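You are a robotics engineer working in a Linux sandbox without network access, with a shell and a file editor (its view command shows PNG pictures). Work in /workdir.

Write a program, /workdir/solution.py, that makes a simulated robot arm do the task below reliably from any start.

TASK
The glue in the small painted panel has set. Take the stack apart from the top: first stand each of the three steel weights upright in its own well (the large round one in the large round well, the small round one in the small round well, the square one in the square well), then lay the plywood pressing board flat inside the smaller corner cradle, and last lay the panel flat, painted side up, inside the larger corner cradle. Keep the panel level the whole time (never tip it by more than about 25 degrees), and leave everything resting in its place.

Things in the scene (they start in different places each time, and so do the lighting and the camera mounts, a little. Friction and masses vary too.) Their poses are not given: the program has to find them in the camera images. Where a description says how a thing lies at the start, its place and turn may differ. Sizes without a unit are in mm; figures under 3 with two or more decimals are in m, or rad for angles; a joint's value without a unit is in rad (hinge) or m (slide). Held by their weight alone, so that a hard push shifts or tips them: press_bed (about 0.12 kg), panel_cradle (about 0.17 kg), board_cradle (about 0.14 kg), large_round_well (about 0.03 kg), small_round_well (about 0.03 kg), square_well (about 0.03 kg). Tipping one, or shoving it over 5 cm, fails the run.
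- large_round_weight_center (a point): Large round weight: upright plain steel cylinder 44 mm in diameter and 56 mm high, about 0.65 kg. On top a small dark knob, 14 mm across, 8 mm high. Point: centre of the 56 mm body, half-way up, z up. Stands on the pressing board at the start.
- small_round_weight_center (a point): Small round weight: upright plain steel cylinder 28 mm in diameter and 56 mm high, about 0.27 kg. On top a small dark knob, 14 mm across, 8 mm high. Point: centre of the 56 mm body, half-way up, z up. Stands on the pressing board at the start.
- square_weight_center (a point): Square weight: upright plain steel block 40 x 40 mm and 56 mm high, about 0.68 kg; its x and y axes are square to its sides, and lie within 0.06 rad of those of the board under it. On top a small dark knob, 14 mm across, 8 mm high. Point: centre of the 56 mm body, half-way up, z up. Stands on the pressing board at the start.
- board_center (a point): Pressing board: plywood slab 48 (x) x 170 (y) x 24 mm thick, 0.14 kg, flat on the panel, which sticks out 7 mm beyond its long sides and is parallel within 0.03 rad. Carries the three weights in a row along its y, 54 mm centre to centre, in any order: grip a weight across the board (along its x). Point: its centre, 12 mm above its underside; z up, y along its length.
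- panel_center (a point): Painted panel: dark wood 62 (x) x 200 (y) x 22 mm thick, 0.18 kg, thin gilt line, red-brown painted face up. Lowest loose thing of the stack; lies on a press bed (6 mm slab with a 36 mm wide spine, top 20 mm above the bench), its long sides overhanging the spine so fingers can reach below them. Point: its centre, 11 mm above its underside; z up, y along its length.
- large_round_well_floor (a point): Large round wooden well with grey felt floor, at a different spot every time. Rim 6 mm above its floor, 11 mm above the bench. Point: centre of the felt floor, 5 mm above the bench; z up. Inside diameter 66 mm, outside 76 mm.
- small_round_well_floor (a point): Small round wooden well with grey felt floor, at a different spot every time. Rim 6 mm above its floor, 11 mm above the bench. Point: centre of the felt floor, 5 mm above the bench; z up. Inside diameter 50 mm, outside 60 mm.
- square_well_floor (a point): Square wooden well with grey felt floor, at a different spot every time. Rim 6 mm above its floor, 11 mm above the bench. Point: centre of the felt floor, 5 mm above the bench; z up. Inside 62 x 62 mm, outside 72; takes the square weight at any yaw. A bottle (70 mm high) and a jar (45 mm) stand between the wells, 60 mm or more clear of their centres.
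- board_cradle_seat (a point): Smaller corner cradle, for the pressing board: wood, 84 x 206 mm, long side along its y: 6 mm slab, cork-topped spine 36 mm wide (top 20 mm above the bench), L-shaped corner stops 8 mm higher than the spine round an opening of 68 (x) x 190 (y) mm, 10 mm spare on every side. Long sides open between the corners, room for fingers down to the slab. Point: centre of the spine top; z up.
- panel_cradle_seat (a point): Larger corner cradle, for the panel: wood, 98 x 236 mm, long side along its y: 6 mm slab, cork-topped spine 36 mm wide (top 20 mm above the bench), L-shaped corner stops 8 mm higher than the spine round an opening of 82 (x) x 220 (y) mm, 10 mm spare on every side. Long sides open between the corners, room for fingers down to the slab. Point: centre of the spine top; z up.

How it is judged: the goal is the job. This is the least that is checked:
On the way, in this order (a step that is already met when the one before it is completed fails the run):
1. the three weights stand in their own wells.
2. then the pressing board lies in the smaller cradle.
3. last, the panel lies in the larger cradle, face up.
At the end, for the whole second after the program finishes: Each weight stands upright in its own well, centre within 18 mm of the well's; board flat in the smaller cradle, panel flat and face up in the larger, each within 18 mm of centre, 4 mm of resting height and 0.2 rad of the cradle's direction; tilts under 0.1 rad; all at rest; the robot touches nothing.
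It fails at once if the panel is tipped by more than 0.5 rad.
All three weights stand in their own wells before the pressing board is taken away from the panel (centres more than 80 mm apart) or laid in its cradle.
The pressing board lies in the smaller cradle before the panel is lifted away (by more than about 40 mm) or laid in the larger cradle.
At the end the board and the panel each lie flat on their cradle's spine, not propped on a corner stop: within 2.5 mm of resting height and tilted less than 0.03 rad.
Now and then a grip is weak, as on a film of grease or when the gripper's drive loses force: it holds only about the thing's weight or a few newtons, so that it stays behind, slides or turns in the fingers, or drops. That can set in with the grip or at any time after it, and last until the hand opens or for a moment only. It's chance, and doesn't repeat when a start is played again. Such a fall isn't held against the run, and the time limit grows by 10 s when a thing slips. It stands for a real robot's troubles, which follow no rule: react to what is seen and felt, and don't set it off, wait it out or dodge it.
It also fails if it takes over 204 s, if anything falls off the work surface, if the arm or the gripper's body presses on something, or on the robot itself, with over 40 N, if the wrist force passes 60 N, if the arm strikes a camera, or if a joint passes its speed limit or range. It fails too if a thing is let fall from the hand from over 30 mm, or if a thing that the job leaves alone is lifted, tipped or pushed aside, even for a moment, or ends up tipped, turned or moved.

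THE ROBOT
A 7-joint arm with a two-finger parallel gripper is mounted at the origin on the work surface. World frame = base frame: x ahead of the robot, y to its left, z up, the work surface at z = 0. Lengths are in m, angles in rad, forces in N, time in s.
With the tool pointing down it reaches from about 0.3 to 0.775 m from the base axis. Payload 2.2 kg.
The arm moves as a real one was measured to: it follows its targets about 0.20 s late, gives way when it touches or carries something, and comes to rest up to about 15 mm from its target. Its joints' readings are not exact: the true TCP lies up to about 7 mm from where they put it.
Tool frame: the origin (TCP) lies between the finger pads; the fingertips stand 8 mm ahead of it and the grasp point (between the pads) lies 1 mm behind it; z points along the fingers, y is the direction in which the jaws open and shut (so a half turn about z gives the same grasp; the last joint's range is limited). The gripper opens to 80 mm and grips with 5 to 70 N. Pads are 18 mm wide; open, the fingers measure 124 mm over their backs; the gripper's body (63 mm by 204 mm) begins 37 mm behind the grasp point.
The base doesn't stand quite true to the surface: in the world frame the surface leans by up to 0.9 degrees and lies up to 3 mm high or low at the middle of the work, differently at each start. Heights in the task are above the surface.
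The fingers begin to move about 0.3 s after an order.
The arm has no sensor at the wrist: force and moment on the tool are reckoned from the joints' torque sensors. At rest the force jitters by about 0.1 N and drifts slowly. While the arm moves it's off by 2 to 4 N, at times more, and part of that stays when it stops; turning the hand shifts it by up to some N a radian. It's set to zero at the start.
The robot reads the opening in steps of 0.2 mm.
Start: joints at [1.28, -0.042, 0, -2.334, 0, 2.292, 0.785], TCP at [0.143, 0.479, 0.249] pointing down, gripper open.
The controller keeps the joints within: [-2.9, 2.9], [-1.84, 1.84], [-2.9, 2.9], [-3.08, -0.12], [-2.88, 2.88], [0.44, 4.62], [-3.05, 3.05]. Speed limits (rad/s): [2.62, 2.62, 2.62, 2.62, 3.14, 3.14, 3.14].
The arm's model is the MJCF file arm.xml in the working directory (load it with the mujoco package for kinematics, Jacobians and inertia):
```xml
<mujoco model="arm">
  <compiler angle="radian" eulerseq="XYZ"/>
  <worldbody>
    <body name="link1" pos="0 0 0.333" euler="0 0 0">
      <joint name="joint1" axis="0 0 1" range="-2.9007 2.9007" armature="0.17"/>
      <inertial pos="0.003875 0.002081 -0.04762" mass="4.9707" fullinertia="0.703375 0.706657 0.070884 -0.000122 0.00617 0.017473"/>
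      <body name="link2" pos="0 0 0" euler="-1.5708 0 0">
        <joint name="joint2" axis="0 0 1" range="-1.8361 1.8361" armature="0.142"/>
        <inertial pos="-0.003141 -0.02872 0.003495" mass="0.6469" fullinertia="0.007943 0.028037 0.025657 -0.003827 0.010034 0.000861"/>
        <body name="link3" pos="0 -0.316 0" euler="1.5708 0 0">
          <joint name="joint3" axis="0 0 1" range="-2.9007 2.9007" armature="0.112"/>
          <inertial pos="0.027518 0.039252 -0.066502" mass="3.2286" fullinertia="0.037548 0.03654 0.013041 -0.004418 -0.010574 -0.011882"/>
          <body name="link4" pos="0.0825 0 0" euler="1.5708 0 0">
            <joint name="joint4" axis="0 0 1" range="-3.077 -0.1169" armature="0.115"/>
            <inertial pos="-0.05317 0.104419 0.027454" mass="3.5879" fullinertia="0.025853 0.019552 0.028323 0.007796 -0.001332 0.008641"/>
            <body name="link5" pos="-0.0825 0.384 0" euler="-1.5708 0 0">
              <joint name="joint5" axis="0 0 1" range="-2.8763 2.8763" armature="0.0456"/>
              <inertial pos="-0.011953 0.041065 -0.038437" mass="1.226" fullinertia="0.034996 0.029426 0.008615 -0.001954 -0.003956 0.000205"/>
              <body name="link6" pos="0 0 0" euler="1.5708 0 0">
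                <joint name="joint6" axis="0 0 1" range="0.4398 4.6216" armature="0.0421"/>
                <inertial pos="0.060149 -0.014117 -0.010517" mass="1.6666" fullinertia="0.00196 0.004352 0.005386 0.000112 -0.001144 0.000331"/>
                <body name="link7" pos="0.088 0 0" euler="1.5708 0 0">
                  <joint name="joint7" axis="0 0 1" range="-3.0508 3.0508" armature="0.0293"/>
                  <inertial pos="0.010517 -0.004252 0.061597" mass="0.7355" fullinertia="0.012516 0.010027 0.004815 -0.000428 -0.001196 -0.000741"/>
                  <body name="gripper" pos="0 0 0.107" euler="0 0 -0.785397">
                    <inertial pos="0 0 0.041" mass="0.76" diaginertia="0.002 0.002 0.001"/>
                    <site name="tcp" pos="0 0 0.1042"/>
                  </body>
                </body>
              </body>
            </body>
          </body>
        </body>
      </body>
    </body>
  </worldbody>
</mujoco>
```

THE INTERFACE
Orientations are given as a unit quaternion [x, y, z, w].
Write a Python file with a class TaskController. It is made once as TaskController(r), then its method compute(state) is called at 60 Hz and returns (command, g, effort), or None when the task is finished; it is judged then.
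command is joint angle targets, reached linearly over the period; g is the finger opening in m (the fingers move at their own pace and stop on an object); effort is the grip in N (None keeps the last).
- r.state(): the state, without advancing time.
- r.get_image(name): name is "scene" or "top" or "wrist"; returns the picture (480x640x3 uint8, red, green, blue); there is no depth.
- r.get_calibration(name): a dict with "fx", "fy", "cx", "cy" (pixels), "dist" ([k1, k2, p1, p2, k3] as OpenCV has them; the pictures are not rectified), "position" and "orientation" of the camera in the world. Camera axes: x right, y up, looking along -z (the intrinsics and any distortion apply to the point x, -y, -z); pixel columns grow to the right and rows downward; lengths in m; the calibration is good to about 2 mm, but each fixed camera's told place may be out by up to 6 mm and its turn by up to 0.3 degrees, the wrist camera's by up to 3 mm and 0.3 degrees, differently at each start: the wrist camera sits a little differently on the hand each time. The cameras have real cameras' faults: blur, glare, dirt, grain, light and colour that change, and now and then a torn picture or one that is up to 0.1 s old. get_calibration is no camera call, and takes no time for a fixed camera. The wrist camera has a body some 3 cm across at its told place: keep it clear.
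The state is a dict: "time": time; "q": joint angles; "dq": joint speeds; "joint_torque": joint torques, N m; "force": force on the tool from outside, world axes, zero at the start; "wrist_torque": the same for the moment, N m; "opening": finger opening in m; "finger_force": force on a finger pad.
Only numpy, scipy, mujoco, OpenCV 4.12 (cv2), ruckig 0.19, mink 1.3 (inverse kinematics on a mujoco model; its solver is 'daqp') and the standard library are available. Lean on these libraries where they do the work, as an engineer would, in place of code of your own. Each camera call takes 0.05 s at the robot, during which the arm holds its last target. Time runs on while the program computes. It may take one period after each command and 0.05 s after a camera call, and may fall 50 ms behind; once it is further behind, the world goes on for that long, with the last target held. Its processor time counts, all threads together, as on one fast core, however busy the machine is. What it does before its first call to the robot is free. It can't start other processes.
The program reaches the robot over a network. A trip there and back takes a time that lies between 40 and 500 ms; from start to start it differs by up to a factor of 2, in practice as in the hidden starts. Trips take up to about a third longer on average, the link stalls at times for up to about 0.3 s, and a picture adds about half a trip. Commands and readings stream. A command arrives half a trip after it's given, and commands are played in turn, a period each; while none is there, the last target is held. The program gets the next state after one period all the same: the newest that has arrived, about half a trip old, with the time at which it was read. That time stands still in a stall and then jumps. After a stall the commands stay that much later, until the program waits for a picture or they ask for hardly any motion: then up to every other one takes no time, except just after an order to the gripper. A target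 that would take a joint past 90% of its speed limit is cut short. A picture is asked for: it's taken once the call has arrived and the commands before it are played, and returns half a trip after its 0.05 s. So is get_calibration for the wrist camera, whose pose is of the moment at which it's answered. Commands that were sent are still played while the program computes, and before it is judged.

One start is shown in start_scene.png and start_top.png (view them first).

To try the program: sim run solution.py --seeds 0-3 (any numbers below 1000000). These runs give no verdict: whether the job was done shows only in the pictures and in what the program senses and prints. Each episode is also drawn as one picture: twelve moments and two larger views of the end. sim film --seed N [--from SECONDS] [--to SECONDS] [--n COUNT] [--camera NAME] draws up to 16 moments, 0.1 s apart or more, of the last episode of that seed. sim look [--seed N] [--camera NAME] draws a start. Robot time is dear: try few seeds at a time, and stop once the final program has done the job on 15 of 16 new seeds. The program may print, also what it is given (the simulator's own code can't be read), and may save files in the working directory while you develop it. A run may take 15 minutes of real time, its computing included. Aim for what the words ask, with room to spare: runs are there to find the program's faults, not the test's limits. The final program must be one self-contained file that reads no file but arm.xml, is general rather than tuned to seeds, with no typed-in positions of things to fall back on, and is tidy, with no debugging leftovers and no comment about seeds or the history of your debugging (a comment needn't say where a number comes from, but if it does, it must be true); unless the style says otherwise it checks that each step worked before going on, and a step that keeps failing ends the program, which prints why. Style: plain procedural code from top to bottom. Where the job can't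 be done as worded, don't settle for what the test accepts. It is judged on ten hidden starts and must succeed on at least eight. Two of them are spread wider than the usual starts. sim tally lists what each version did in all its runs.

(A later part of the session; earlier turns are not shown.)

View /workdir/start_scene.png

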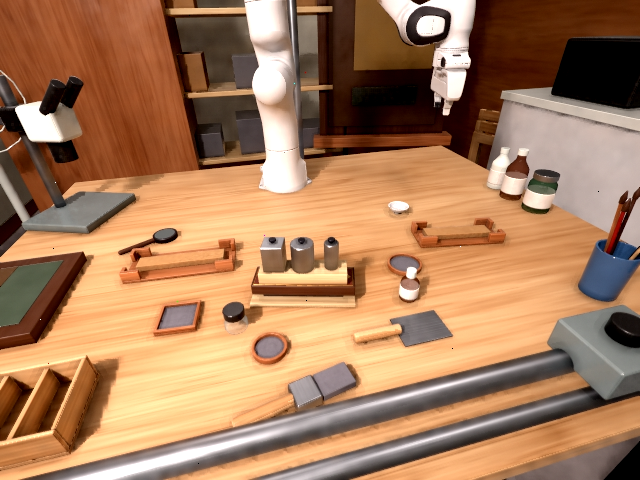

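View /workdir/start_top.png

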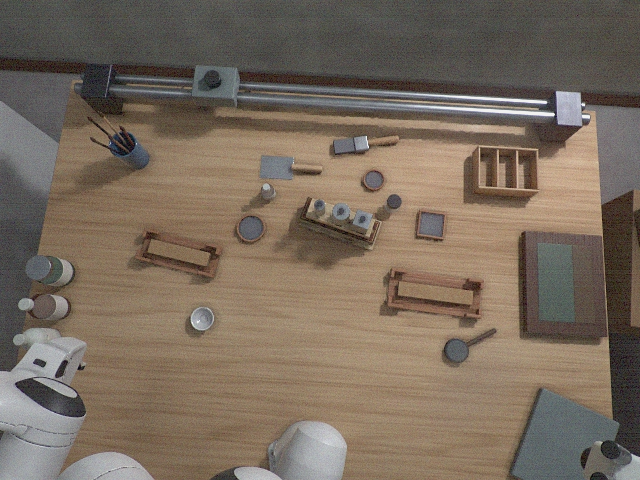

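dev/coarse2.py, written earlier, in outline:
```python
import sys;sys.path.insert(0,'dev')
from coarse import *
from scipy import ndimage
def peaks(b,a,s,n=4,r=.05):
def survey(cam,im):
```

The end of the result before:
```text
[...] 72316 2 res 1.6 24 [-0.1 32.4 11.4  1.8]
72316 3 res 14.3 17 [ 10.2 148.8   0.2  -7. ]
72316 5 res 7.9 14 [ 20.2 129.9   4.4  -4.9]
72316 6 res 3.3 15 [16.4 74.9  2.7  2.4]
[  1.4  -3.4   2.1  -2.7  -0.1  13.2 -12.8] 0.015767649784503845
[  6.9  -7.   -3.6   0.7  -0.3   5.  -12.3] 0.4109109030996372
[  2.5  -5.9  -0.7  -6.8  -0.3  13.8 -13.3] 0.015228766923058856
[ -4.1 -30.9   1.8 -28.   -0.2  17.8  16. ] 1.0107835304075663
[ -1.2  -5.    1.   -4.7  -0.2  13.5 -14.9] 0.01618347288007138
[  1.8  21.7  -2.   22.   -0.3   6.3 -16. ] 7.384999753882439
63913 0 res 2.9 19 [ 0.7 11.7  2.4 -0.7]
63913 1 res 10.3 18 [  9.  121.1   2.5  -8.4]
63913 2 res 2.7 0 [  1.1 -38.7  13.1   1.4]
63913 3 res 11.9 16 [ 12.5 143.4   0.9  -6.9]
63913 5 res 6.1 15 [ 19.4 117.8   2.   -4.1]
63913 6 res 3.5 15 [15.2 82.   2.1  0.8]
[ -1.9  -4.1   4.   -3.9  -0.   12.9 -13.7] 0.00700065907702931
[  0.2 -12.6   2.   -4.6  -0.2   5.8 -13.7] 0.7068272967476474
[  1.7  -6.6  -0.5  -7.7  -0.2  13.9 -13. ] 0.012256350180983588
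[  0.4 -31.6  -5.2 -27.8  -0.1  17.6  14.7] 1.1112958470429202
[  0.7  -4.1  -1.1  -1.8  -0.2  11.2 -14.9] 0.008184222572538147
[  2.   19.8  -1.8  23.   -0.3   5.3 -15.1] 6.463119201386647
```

```bash
cd /workdir; cat > dev/a4.py <<'E'
import sys;sys.path.insert(0,'dev')
from coarse2 import *;import pickle
D=pickle.load(open(f'data/sv_79337.pkl','rb'));o=[]
for n,im,cal,st in D['shots']:
    if n in('bc','pc','stack'):
      for z in ((.02,.028) if n!='stack' else (.042,)):
        x,y,a=D['A'][n];X,Y=np.meshgrid(np.arange(-.14,.14,.0002)[:1400],np.arange(-.07,.07,.0004)[:350]);Y=Y;P=np.dstack([Y,X])@rot2(a).T+[x,y]
        v=cv2.remap(im,project(camera(cal),np.dstack([P,0*X+z])).astype('f4'),None,cv2.INTER_CUBIC);o.append(cv2.convertScaleAbs(v[...,::-1],alpha=1.6))
cv2.imwrite('pics/m.png',np.vstack(o))
E
python dev/a4.py
```

View /workdir/pics/m.png

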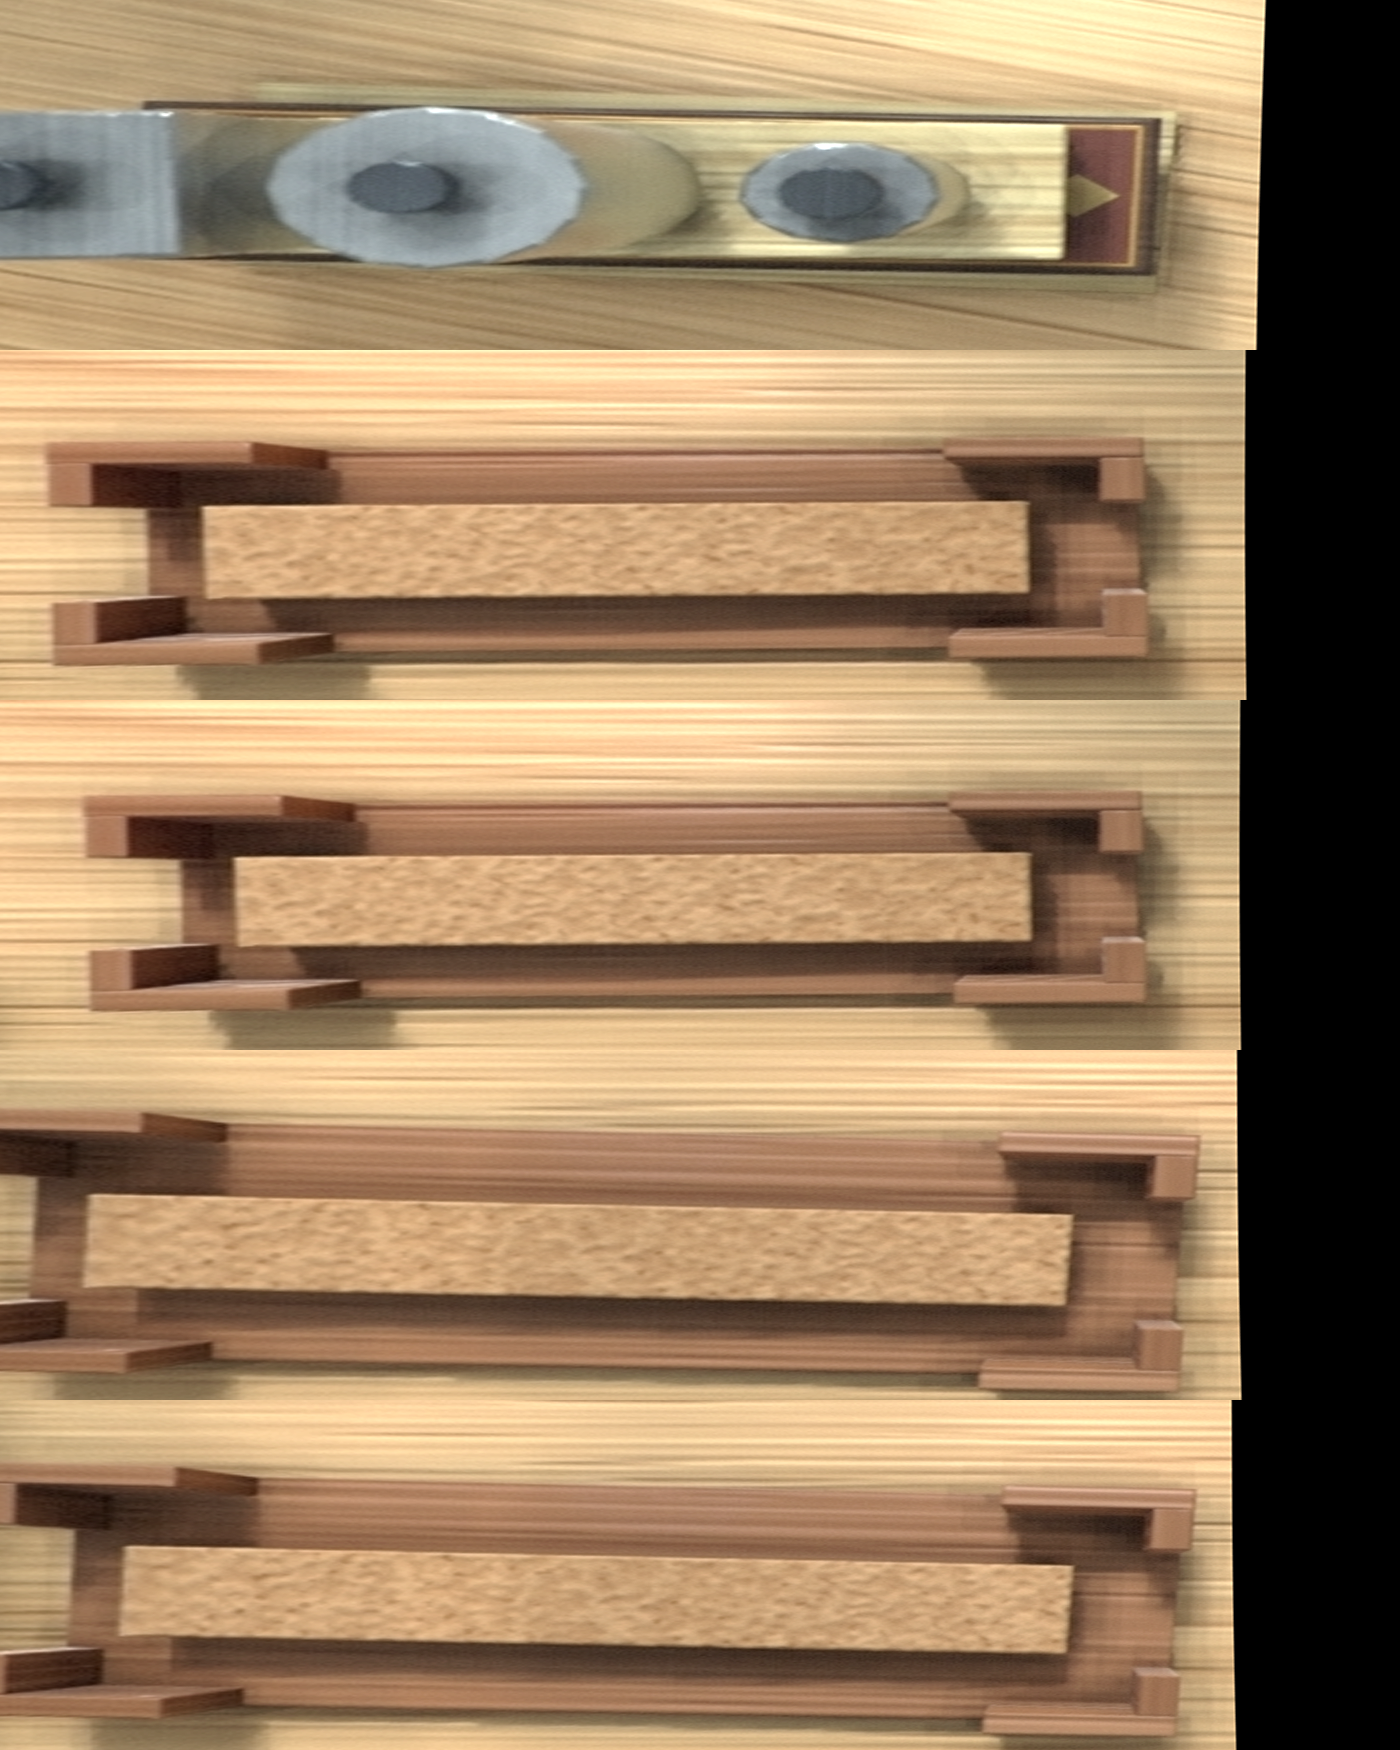

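```bash
cd /workdir; cat > dev/part1.py <<'E'
"""Take a glue press apart: three weights to their wells, then board and panel to their cradles.

The top camera gives the rough layout. Each thing is then measured with the wrist camera by
fitting its known shape to the picture, is set down by touch, and is looked at again.
Steps that move the arm are generators which yield one command per control period.

A pose is [x, y, z, yaw, pitch, roll]; for a thing, z is the height of its underside.
"""
import itertools
from types import SimpleNamespace

import cv2
import mink
import mujoco
import numpy as np
import ruckig
from scipy.spatial.transform import Rotation

cv2.setNumThreads(1)


class Failure(Exception):
    """The job cannot go on; the message says why."""


# ---------------------------------------------------------------- shapes

def rectangle(width, length, x=0.0, y=0.0):
    return np.array([[1, 1], [-1, 1], [-1, -1], [1, -1]]) * [width / 2, length / 2] + [x, y]


def circle(diameter, y=0.0):
    angles = np.linspace(0, 2 * np.pi, 24, endpoint=False)
    return np.c_[np.cos(angles), np.sin(angles)] * diameter / 2 + [0, y]


def turn(angle):
    return np.array([[np.cos(angle), -np.sin(angle)], [np.sin(angle), np.cos(angle)]])


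def wrap(angle, period):
    return (angle + period / 2) % period - period / 2


def rotation(pose):
    return Rotation.from_euler("ZYX", pose[3:]).as_matrix()


def to_world(pose, points):
    return points @ rotation(pose).T + pose[:3]


def to_local(pose, points):
    return (points - pose[:3]) @ rotation(pose)


def level_pose(x, y, z, yaw):
    return np.array([x, y, z, yaw, 0.0, 0.0])


def outline(polygon, z, spacing=0.004):
    """Points along a polygon at height z, and the direction of the edge at each."""
    points, directions = [], []
    for a, b in zip(polygon, np.roll(polygon, -1, axis=0)):
        length = np.linalg.norm(b - a)
        count = max(1, round(length / spacing))
        for k in range(count):
            points.append([*(a + (b - a) * (k + 0.5) / count), z])
            directions.append([*(b - a) / length, 0.0])
    return np.array(points), np.array(directions)


# Colours as features() gives them, relative to the bench: brightness, redness, warmth.
FELT = STEEL = (-0.2, -0.75, -0.75)
KNOB = (-0.6, -0.75, -0.75)
RIM = WOOD = (-0.38, 0.35, 0.11)
CORK = (-0.03, 0.18, 0.08)
PLYWOOD = (0.15, -0.25, 0.0)
DARK_WOOD = (-0.9, 0.25, -0.15)
PAINT = (-0.7, 0.9, 0.0)


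def make_shape(solids, edges, patches, patch_height, period, **sizes):
    """solids: convex prisms (polygon, bottom, top). edges: outlines (polygon, z) that show in a
    picture. patches: (polygon, colour) as seen from above, lying about patch_height up.
    period: the turn after which it looks the same, None if it is round."""
    points, directions = zip(*[outline(polygon, z) for polygon, z in edges])
    return SimpleNamespace(solids=solids, points=np.vstack(points), directions=np.vstack(directions),
                           patches=patches, patch_height=patch_height, period=period, **sizes)


def weight_shape(polygon, width, mass, period):
    knob = circle(0.014)
    return make_shape([(polygon, 0, 0.056), (knob, 0.056, 0.064)], [(polygon, 0.056), (knob, 0.064)],
                      [(polygon, STEEL), (knob, KNOB)], 0.058, period,
                      width=width, height=0.056, mass=mass)


def well_shape(inside, outside, period):
    return make_shape([(outside, 0, 0.011)], [(inside, 0.011), (outside, 0.011)],
                      [(outside, RIM), (inside, FELT)], 0.009, period, seat=0.005)


def cradle_shape(width, length):
    slab, spine = rectangle(width, length), rectangle(0.036, length - 0.046)
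    solids = [(slab, 0, 0.006), (spine, 0.006, 0.020)]
    edges = [(slab, 0.006), (spine, 0.020)]
    for sx, sy in itertools.product((-1, 1), repeat=2):
        for w, l in ((0.008, 0.038), (0.024, 0.008)):
            solids.append((rectangle(w, l, sx * (width - w) / 2, sy * (length - l) / 2), 0.006, 0.028))
        stop = np.array([[0, 0], [24, 0], [24, 8], [8, 8], [8, 38], [0, 38]]) / 1000
        edges.append((([width / 2, length / 2] - stop) * [sx, sy], 0.028))
    return make_shape(solids, edges, [(slab, WOOD), (spine, CORK)], 0.018, np.pi, seat=0.020)


def slab_shape(width, length, height, mass, patches):
    polygon = rectangle(width, length)
    return make_shape([(polygon, 0, height)], [(polygon, height)], patches, height, np.pi,
                      width=width, length=length, height=height, mass=mass)


SHAPES = {
    "large weight": weight_shape(circle(0.044), 0.044, 0.65, None),
    "small weight": weight_shape(circle(0.028), 0.028, 0.27, None),
    "square weight": weight_shape(rectangle(0.040, 0.040), 0.040, 0.68, np.pi / 2),
    "board": slab_shape(0.048, 0.170, 0.024, 0.14,
                        [(rectangle(0.058, 0.184), DARK_WOOD), (rectangle(0.048, 0.170), PLYWOOD)]),
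    "panel": slab_shape(0.062, 0.200, 0.022, 0.18,
                        [(rectangle(0.062, 0.200), DARK_WOOD), (rectangle(0.050, 0.188), PAINT)]),
    "large well": well_shape(circle(0.066), circle(0.076), None),
    "small well": well_shape(circle(0.050), circle(0.060), None),
    "square well": well_shape(rectangle(0.062, 0.062), rectangle(0.072, 0.072), np.pi / 2),
    "board cradle": cradle_shape(0.084, 0.206),
    "panel cradle": cradle_shape(0.098, 0.236),
    "bottle": make_shape([(circle(0.036), 0, 0.050), (circle(0.020), 0.050, 0.070)], [(circle(0.020), 0.070)],
                         [(circle(0.032), (-0.2, -0.2, -0.35)), (circle(0.016), (0.3, -0.7, -0.7))], 0.060, None),
    "jar": make_shape([(circle(0.038), 0, 0.045)], [(circle(0.038), 0.045)],
                      [(circle(0.036), (-1.0, -0.5, -0.7))], 0.045, None),
}
HOMES = {"large weight": "large well", "small weight": "small well", "square weight": "square well",
         "board": "board cradle", "panel": "panel cradle"}
WEIGHTS = ("large weight", "small weight", "square weight")
ROW = (-0.054, 0.0, 0.054)      # places of the weights along the board
PANEL_Z, BOARD_Z, WEIGHT_Z = 0.020, 0.042, 0.066      # undersides in the stack


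def row_shape(order):
    """The three weights as one shape, standing along the board in the given order."""
    solids = [(polygon + [0, y], bottom, top)
              for name, y in zip(order, ROW) for polygon, bottom, top in SHAPES[name].solids]
    patches = [(polygon + [0, y], colour)
               for name, y in zip(order, ROW) for polygon, colour in SHAPES[name].patches]
    return make_shape(solids, [(polygon, top) for polygon, _, top in solids], patches, 0.058, 2 * np.pi)


# ---------------------------------------------------------------- pictures

def features(image):
    """Log brightness and two log colour ratios; the ratios hardly change in shadow."""
    log = np.log(image.astype(np.float32) + 8)
    return np.dstack([log.mean(axis=2), 3 * (log[..., 0] - log[..., 1]), 1.3 * (log[..., 0] - log[..., 2])])


def make_view(image, calibration):
    c = calibration
    return SimpleNamespace(
        features=features(image), position=np.array(c["position"]),
        axes=Rotation.from_quat(c["orientation"]).as_matrix() * [1, -1, -1],
        focal=np.array([c["fx"], c["fy"]]), centre=np.array([c["cx"], c["cy"]]), distortion=c["dist"])


def project(view, points):
    """Pixels of world points (cv2.projectPoints' lens model, without its slow Jacobian)."""
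    local = (points - view.position) @ view.axes
    depth = np.maximum(local[..., 2], 0.01)
    x, y = local[..., 0] / depth, local[..., 1] / depth
    k1, k2, p1, p2, k3 = view.distortion
    r2 = np.minimum(x * x + y * y, 1.2)
    gain = 1 + r2 * (k1 + r2 * (k2 + r2 * k3))
    return np.stack([x * gain + 2 * p1 * x * y + p2 * (r2 + 2 * x * x),
                     y * gain + 2 * p2 * x * y + p1 * (r2 + 2 * y * y)], axis=-1) * view.focal + view.centre


def sample(image, pixels):
    return cv2.remap(image, pixels.astype(np.float32), None, cv2.INTER_LINEAR, borderMode=cv2.BORDER_REPLICATE)


def plan_view(view, z, low, high, step):
    """The features resampled on the level plane at height z; columns run along x, rows along y."""
    x, y = np.meshgrid(np.arange(low[0], high[0], step), np.arange(low[1], high[1], step))
    pixels = project(view, np.dstack([x, y, np.full_like(x, z)]))
    pixels_per_step = step * view.focal[0] / (view.position[2] - z)
    return sample(cv2.GaussianBlur(view.features, (0, 0), 0.4 * pixels_per_step), pixels)


def draw_template(patches, yaw, step, margin):
    polygons = [polygon @ turn(yaw).T for polygon, _ in patches]
    half = np.ceil((np.abs(np.vstack(polygons)).max(axis=0) + margin) / step).astype(int)
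    size = 2 * half + 1
    fine = np.zeros((4 * size[1], 4 * size[0], 3), np.float32)
    for polygon, (_, colour) in zip(polygons, patches):
        cv2.fillConvexPoly(fine, np.round((polygon / step + half + 0.5) * 4 - 0.5).astype(np.int32), colour)
    return cv2.resize(fine, tuple(size), interpolation=cv2.INTER_AREA)


def correlate(plan, template):
    """Normalised correlation with the template centred on each cell of the plan."""
    rows, columns = template.shape[0] // 2, template.shape[1] // 2
    scores = cv2.matchTemplate(plan, template, cv2.TM_CCOEFF_NORMED)
    return np.pad(scores, ((rows, rows), (columns, columns)), constant_values=-1)


def best_peaks(scores, yaws, low, step, z, count):
    """(score, pose) of the best separate peaks in a stack of score maps, one map per yaw."""
    best, which = np.max(scores, axis=0), np.argmax(scores, axis=0)
    peaks = []
    for _ in range(count):
        _, score, _, cell = cv2.minMaxLoc(best)
        peaks.append((score, level_pose(*(low + step * np.array(cell)), z, yaws[which[cell[::-1]]])))
        cv2.circle(best, cell, int(0.04 / step), -1, -1)
    return peaks


def match_shape(view, shape, z, low, high, yaws, step, count=1):
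    """Best places, by colour pattern, for a shape standing at height z with its centre in a region."""
    yaws = yaws if shape.period else [0.0]
    templates = [draw_template(shape.patches, yaw, step, 0.011) for yaw in yaws]
    border = np.max([t.shape[1::-1] for t in templates], axis=0) // 2 * step
    low, high = low - border, high + border + step
    plan = plan_view(view, z + shape.patch_height, low, high, step)
    return best_peaks([correlate(plan, t) for t in templates], yaws, low, step, z, count)


def hidden(view, points, things):
    """Which world points lie behind a solid of one of the (shape, pose) things."""
    result = np.zeros(len(points), bool)
    for shape, pose in things:
        start = to_local(pose, points)
        ray = to_local(pose, view.position) - start
        for polygon, bottom, top in shape.solids:
            side = np.roll(polygon, -1, axis=0) - polygon
            normals = np.c_[side[:, 1], -side[:, 0]] / np.linalg.norm(side, axis=1)[:, None]
            offsets = np.r_[np.sum(normals * polygon, axis=1), top, -bottom] - 0.0002
            normals = np.vstack([np.c_[normals, np.zeros(len(side))], [0, 0, 1], [0, 0, -1]])
            rate = ray @ normals.T + 1e-12
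            crossing = (offsets - start @ normals.T) / rate
            enter = np.where(rate < 0, crossing, 0).max(axis=1)
            result |= np.maximum(enter, 0) < np.where(rate > 0, crossing, 1).min(axis=1)
    return result


def in_clear_view(pixels):
    """Which wrist-camera pixels are inside the picture and not on the open fingers."""
    u, v = pixels.T
    return (u > 6) & (u < 633) & (v > 6) & (v < 473) & ~((v > 355) & ((u < 170) | (u > 425)))


def find_edges(view, pixels, normals, reach):
    """Offset along each normal to the most likely edge within reach pixels, and its contrast."""
    steps = np.arange(-reach - 2, reach + 3)
    line = pixels[:, None] + steps[None, :, None] * normals[:, None]
    along = normals[:, None, ::-1] * [1, -1]
    profile = np.mean([sample(view.features, line + k * along) for k in (-2, -1, 0, 1, 2)], axis=0)
    contrast = np.linalg.norm(profile[:, 2:] - profile[:, :-2], axis=2)
    inner, offsets = contrast[:, 1:-1], steps[2:-2]
    is_peak = (inner >= contrast[:, :-2]) & (inner >= contrast[:, 2:])
    best = np.argmax(is_peak * np.sqrt(inner) * np.exp(-0.5 * (offsets / reach) ** 2), axis=1)
    rows = np.arange(len(pixels))
    before, peak, after = (contrast[rows, best + k] for k in range(3))
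    fraction = np.clip(0.5 * (before - after) / (before - 2 * peak + after - 1e-6), -0.5, 0.5)
    return offsets[best] + fraction, peak * is_peak[rows, best]


def fit_edges(view, shape, guess, others, z_sigma, tilt_sigma=0.002):
    """Fit a shape's edges to a wrist picture. Returns the pose and the share of edges found."""
    sigma = np.array([0.02, 0.02, z_sigma, 0.2 if shape.period else 1e-4, tilt_sigma, tilt_sigma])
    world = to_world(guess, shape.points)
    seen = in_clear_view(project(view, world)) & ~hidden(view, world, [(shape, guess), *others])
    if seen.mean() < 0.3:
        return guess, 0.0
    points, directions = shape.points[seen], shape.directions[seen]
    pose = guess.copy()
    for reach in (10, 8, 6, 4, 3, 3):
        pixels = project(view, to_world(pose, points))
        tangents = project(view, to_world(pose, points + 0.001 * directions)) - pixels
        normals = tangents[:, ::-1] * [1, -1] / np.linalg.norm(tangents, axis=1)[:, None]
        offsets, contrast = find_edges(view, pixels, normals, reach)
        moved = [project(view, to_world(pose + nudge, points)) - pixels for nudge in 1e-5 * np.eye(6)]
        jacobian = np.sum(np.array(moved) * normals, axis=2).T / 1e-5
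        change = np.zeros(6)
        for scale in (reach, reach / 2, reach / 3, reach / 4):
            errors = offsets - jacobian @ change
            trust = 0.1 * np.minimum(contrast / 0.2, 1) / (1 + (errors / scale) ** 2) ** 2
            change = np.linalg.solve(jacobian.T * trust @ jacobian + np.diag(sigma ** -2.0),
                                     jacobian.T * trust @ offsets + (guess - pose) / sigma ** 2)
        pose = pose + change
    return pose, np.mean((np.abs(offsets - jacobian @ change) < 1.5) & (contrast > 0.08))


def measure(view, shape, guess, others=(), reach=0.03, yaw_reach=0.14, z_sigma=0.01):
    """Find a shape near a guess in a wrist picture: (pose, colour score, share of edges found)."""
    yaws = guess[3] + np.linspace(-yaw_reach, yaw_reach, 2 * round(yaw_reach / 0.05) + 1)
    (score, rough), = match_shape(view, shape, guess[2], guess[:2] - reach, guess[:2] + reach, yaws, 0.002)
    sight = to_world(rough, np.array([0, 0, shape.patch_height])) - view.position
    fits = [fit_edges(view, shape, rough + np.r_[sight / sight[2] * dz, 0, 0, 0], others, z_sigma)
            for dz in (0, -0.7 * z_sigma, 0.7 * z_sigma)]
    pose, support = max(fits, key=lambda fit: fit[1])
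    return pose, score, support
E
cat > dev/t1.py <<'E'
import sys;sys.path.insert(0,'dev')
from part1 import *;import pickle,time
np.set_printoptions(precision=1,suppress=True,linewidth=200)
def draw(im,v,sh,p,c=(0,255,0)):
    w=to_world(p,sh.points);k=~hidden(v,w,[(sh,p)])
    for u in project(v,w)[k]:cv2.circle(im,tuple((u*16).astype(int)),14,c,-1,cv2.LINE_AA,4)
N=dict(bc='board cradle',pc='panel cradle',large='large well',small='small well',square='square well')
o=[]
for f in (81943,79337,72316,63913):
  D=pickle.load(open(f'data/sv_{f}.pkl','rb'))
  for n,im,cal,st in D['shots']:
    v=make_view(im,cal);x,y,a=D['A'][n];im=im.copy();t=time.time()
    if n=='stack':
        g=level_pose(x,y,WEIGHT_Z,a)
        R=sorted([(measure(v,row_shape(od),g),od) for od in itertools.permutations(WEIGHTS)],key=lambda r:-r[0][1]-r[0][2])
        for (p,s,u),od in R[:3]:print('   ',od,(p-g)*1e3,'%.2f %.2f'%(s,u))
        (p,s,u),od=R[0];sh=row_shape(od)
        for nm,yy in zip(od,ROW):
            g1=p.copy();g1[:3]=to_world(p,np.array([0,yy,0]));p1,s1,u1=measure(v,SHAPES[nm],g1,reach=.012,z_sigma=.005);print('      ',nm,(p1-g1)*1e3,'%.2f %.2f'%(s1,u1))
        for nm,z in (('board',BOARD_Z),('panel',PANEL_Z)):
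            g1=p.copy();g1[2]+=z-WEIGHT_Z;p1,u1=fit_edges(v,SHAPES[nm],g1,[(sh,p)],.005);print('      ',nm,(p1-g1)*1e3,'%.2f'%(u1));draw(im,v,SHAPES[nm],p1,(255,0,0))
    else:
        sh=SHAPES[N[n]];g=level_pose(x,y,0,a);p,s,u=measure(v,sh,g)
    t=time.time()-t
    alt=[measure(v,SHAPES[m],level_pose(x,y,0,a))[1:] for m in N.values() if m!=N.get(n) and m[-4:]==N.get(n,'')[-4:]]
    print(f,n,(p-g)*1e3,'%.2f %.2f  %.2fs'%(s,u,t),np.array(alt).ravel()*100)
    draw(im,v,sh,p);o.append(im[:,150:470,::-1])
cv2.imwrite('pics/m.png',np.vstack([np.hstack(o[i:i+6]) for i in range(0,24,6)]))
E
OMP_NUM_THREADS=1 python dev/t1.py
```

View /workdir/pics/m.png

```text
81943 large [-0.2 -6.   2.3 -0.  -0.   0. ] 0.81 0.78  0.06s [52.6 31.2 68.2 47.1]
81943 pc [  3.2  -7.4   9.1 -18.6  -0.1  -0.1] 0.59 0.88  0.20s [42.9 26.6]
81943 bc [ 4.3  0.2  7.1  8.  -0.2  0.1] 0.70 0.93  0.22s [66.7 55.3]
81943 small [  1.8 -10.5  -3.7   0.   -0.    0. ] 0.72 0.80  0.04s [33.9 35.4 31.7 27.2]
81943 square [ 2.3 -8.7  5.4 43.7 -0.  -0. ] 0.76 0.91  0.14s [67.5 56.2 45.7 37.5]
    ('large weight', 'square weight', 'small weight') [ 0.5 -9.4  3.4 42.3 -0.  -0.1] 0.42 0.76
    ('small weight', 'square weight', 'large weight') [ 0.5 -9.3  3.2 44.2 -0.  -0. ] 0.33 0.62
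    ('square weight', 'large weight', 'small weight') [ 0.8 -8.   5.  50.2  0.  -0. ] 0.39 0.54
       large weight [ -0.5  -0.9  -1.  481.3  -0.    0.1] 0.58 0.96
       square weight [-0.  -0.1 -0.5 -1.3  0.   0.1] 0.42 0.91
       small weight [ -0.6  -0.2  -4.5 481.3   0.    0. ] 0.45 0.71
       board [-0.2  0.8  2.1  6.5 -0.  -0. ] 0.75
       panel [-0.3  1.3 -0.1 -8.9 -0.  -0. ] 0.99
81943 stack [ 0.5 -9.4  3.4 42.3 -0.  -0.1] 0.42 0.76  1.14s []
    ('square weight', 'large weight', 'small weight') [  7.8  -9.2   5.6 -13.    0.    0. ] 0.79 0.68
    ('large weight', 'square weight', 'small weight') [  7.7  -8.3   6.5 -16.6   0.    0. ] 0.76 0.59
    ('square weight', 'small weight', 'large weight') [  7.8  -8.3   6.5 -20.    0.   -0. ] 0.65 0.60
       square weight [ 1.  -3.  -3.5 37.1 -0.   0. ] 0.77 0.97
       large weight [   0.7   -2.9   -4.1 -301.2   -0.    -0. ] 0.70 0.90
       small weight [   0.8    0.2   -4.6 -301.2   -0.    -0. ] 0.66 0.90
       board [ 0.4 -0.4  1.1 -0.8 -0.   0. ] 0.89
       panel [  2.7  -1.6 -10.9 -20.5   0.   -0. ] 0.95
79337 stack [  7.8  -9.2   5.6 -13.    0.    0. ] 0.79 0.68  1.08s []
79337 square [ 11.9 -10.4   2.6 -17.   -0.   -0. ] 0.89 0.95  0.13s [77.9 47.9 50.7 27.1]
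79337 large [  9.7 -15.4  -5.1  -0.   -0.    0. ] 0.88 0.85  0.05s [59.5 65.6 76.1 50.7]
79337 bc [  9.5 -14.5   5.2  14.1   0.1  -0.1] 0.63 0.83  0.18s [57.4 56.9]
79337 small [  8.2 -19.2  -6.   -0.    0.    0. ] 0.85 0.86  0.05s [55.  47.9 49.2 41.2]
79337 pc [  9.9 -21.3   6.6 -41.6   0.   -0.3] 0.67 0.93  0.19s [52.5 72.7]
72316 pc [ 6.5 38.1  8.1 26.6 -0.2  0. ] 0.54 0.69  0.20s [46.7 47.2]
72316 small [ 0.5 -6.6  5.4  0.  -0.   0. ] 0.85 0.93  0.05s [56.3 34.4 50.8 25. ]
72316 large [-0.2 -7.9  2.7  0.  -0.   0. ] 0.84 0.92  0.05s [56.  30.2 75.5 37.5]
    ('square weight', 'small weight', 'large weight') [-1.2 -6.3  0.3  2.1  0.  -0. ] 0.60 0.64
    ('small weight', 'square weight', 'large weight') [-1.1 -6.3 -0.3  3.4 -0.  -0. ] 0.52 0.62
    ('large weight', 'small weight', 'square weight') [-0.9 -5.1  1.9 -2.2 -0.   0. ] 0.58 0.54
       square weight [-0.6 -6.  -5.4 14.5 -0.   0.1] 0.62 0.84
       small weight [ -0.1  -2.4  -4.3 102.6  -0.    0. ] 0.67 0.79
       large weight [ -0.   -0.1  -0.7 102.6  -0.    0. ] 0.79 0.83
       board [ 0.6  0.8  2.2 -8.5  0.   0. ] 0.91
       panel [  1.5  -2.7   1.8 -23.4  -0.   -0. ] 0.98
72316 stack [-1.2 -6.3  0.3  2.1  0.  -0. ] 0.60 0.64  1.03s []
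72316 square [ 1.3 -8.9 -0.2 93.6  0.  -0. ] 0.85 0.94  0.14s [76.  46.9 51.9 31.2]
72316 bc [  0.6 -13.4  -1.6 -40.5  -0.1   0.1] 0.58 0.98  0.24s [47.2 52.9]
63913 bc [18.9  2.  -1.5  0.4 -0.1 -0. ] 0.58 0.92  0.22s [47.8 57.6]
63913 square [ 20.   -4.4  -5.5 -53.3  -0.   -0. ] 0.85 0.89  0.15s [75.8 49.  50.9 34.4]
63913 large [18.  -6.9  1.2  0.  -0.  -0. ] 0.87 0.84  0.06s [59.5 59.4 77.1 43.4]
    ('small weight', 'large weight', 'square weight') [12.  -5.1 -1.7 23.1 -0.   0. ] 0.62 0.75
    ('small weight', 'square weight', 'large weight') [12.5 -4.   0.1 22.2 -0.   0. ] 0.60 0.59
    ('large weight', 'small weight', 'square weight') [11.7 -5.1 -2.5 16.7 -0.  -0. ] 0.48 0.62
       small weight [ -1.4  -3.5  -4.7 186.4   0.   -0. ] 0.53 0.85
       large weight [  0.5  -2.   -4.1 186.4   0.   -0. ] 0.64 0.85
       square weight [  0.1  -0.   -1.4 -10.6   0.   -0. ] 0.67 0.83
       board [ 1.7  0.4  1.7 -4.9 -0.  -0. ] 0.82
       panel [  2.6   1.2   0.5 -29.7   0.   -0.1] 0.96
63913 stack [12.  -5.1 -1.7 23.1 -0.   0. ] 0.62 0.75  1.13s []
63913 small [ 14.7 -11.1  -6.4   0.   -0.   -0. ] 0.84 0.89  0.08s [63.  41.7 56.3 37.5]
63913 pc [ 14.4 -10.2   2.  -50.   -0.2  -0.2] 0.49 0.88  0.24s [39.4 57.6]
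```

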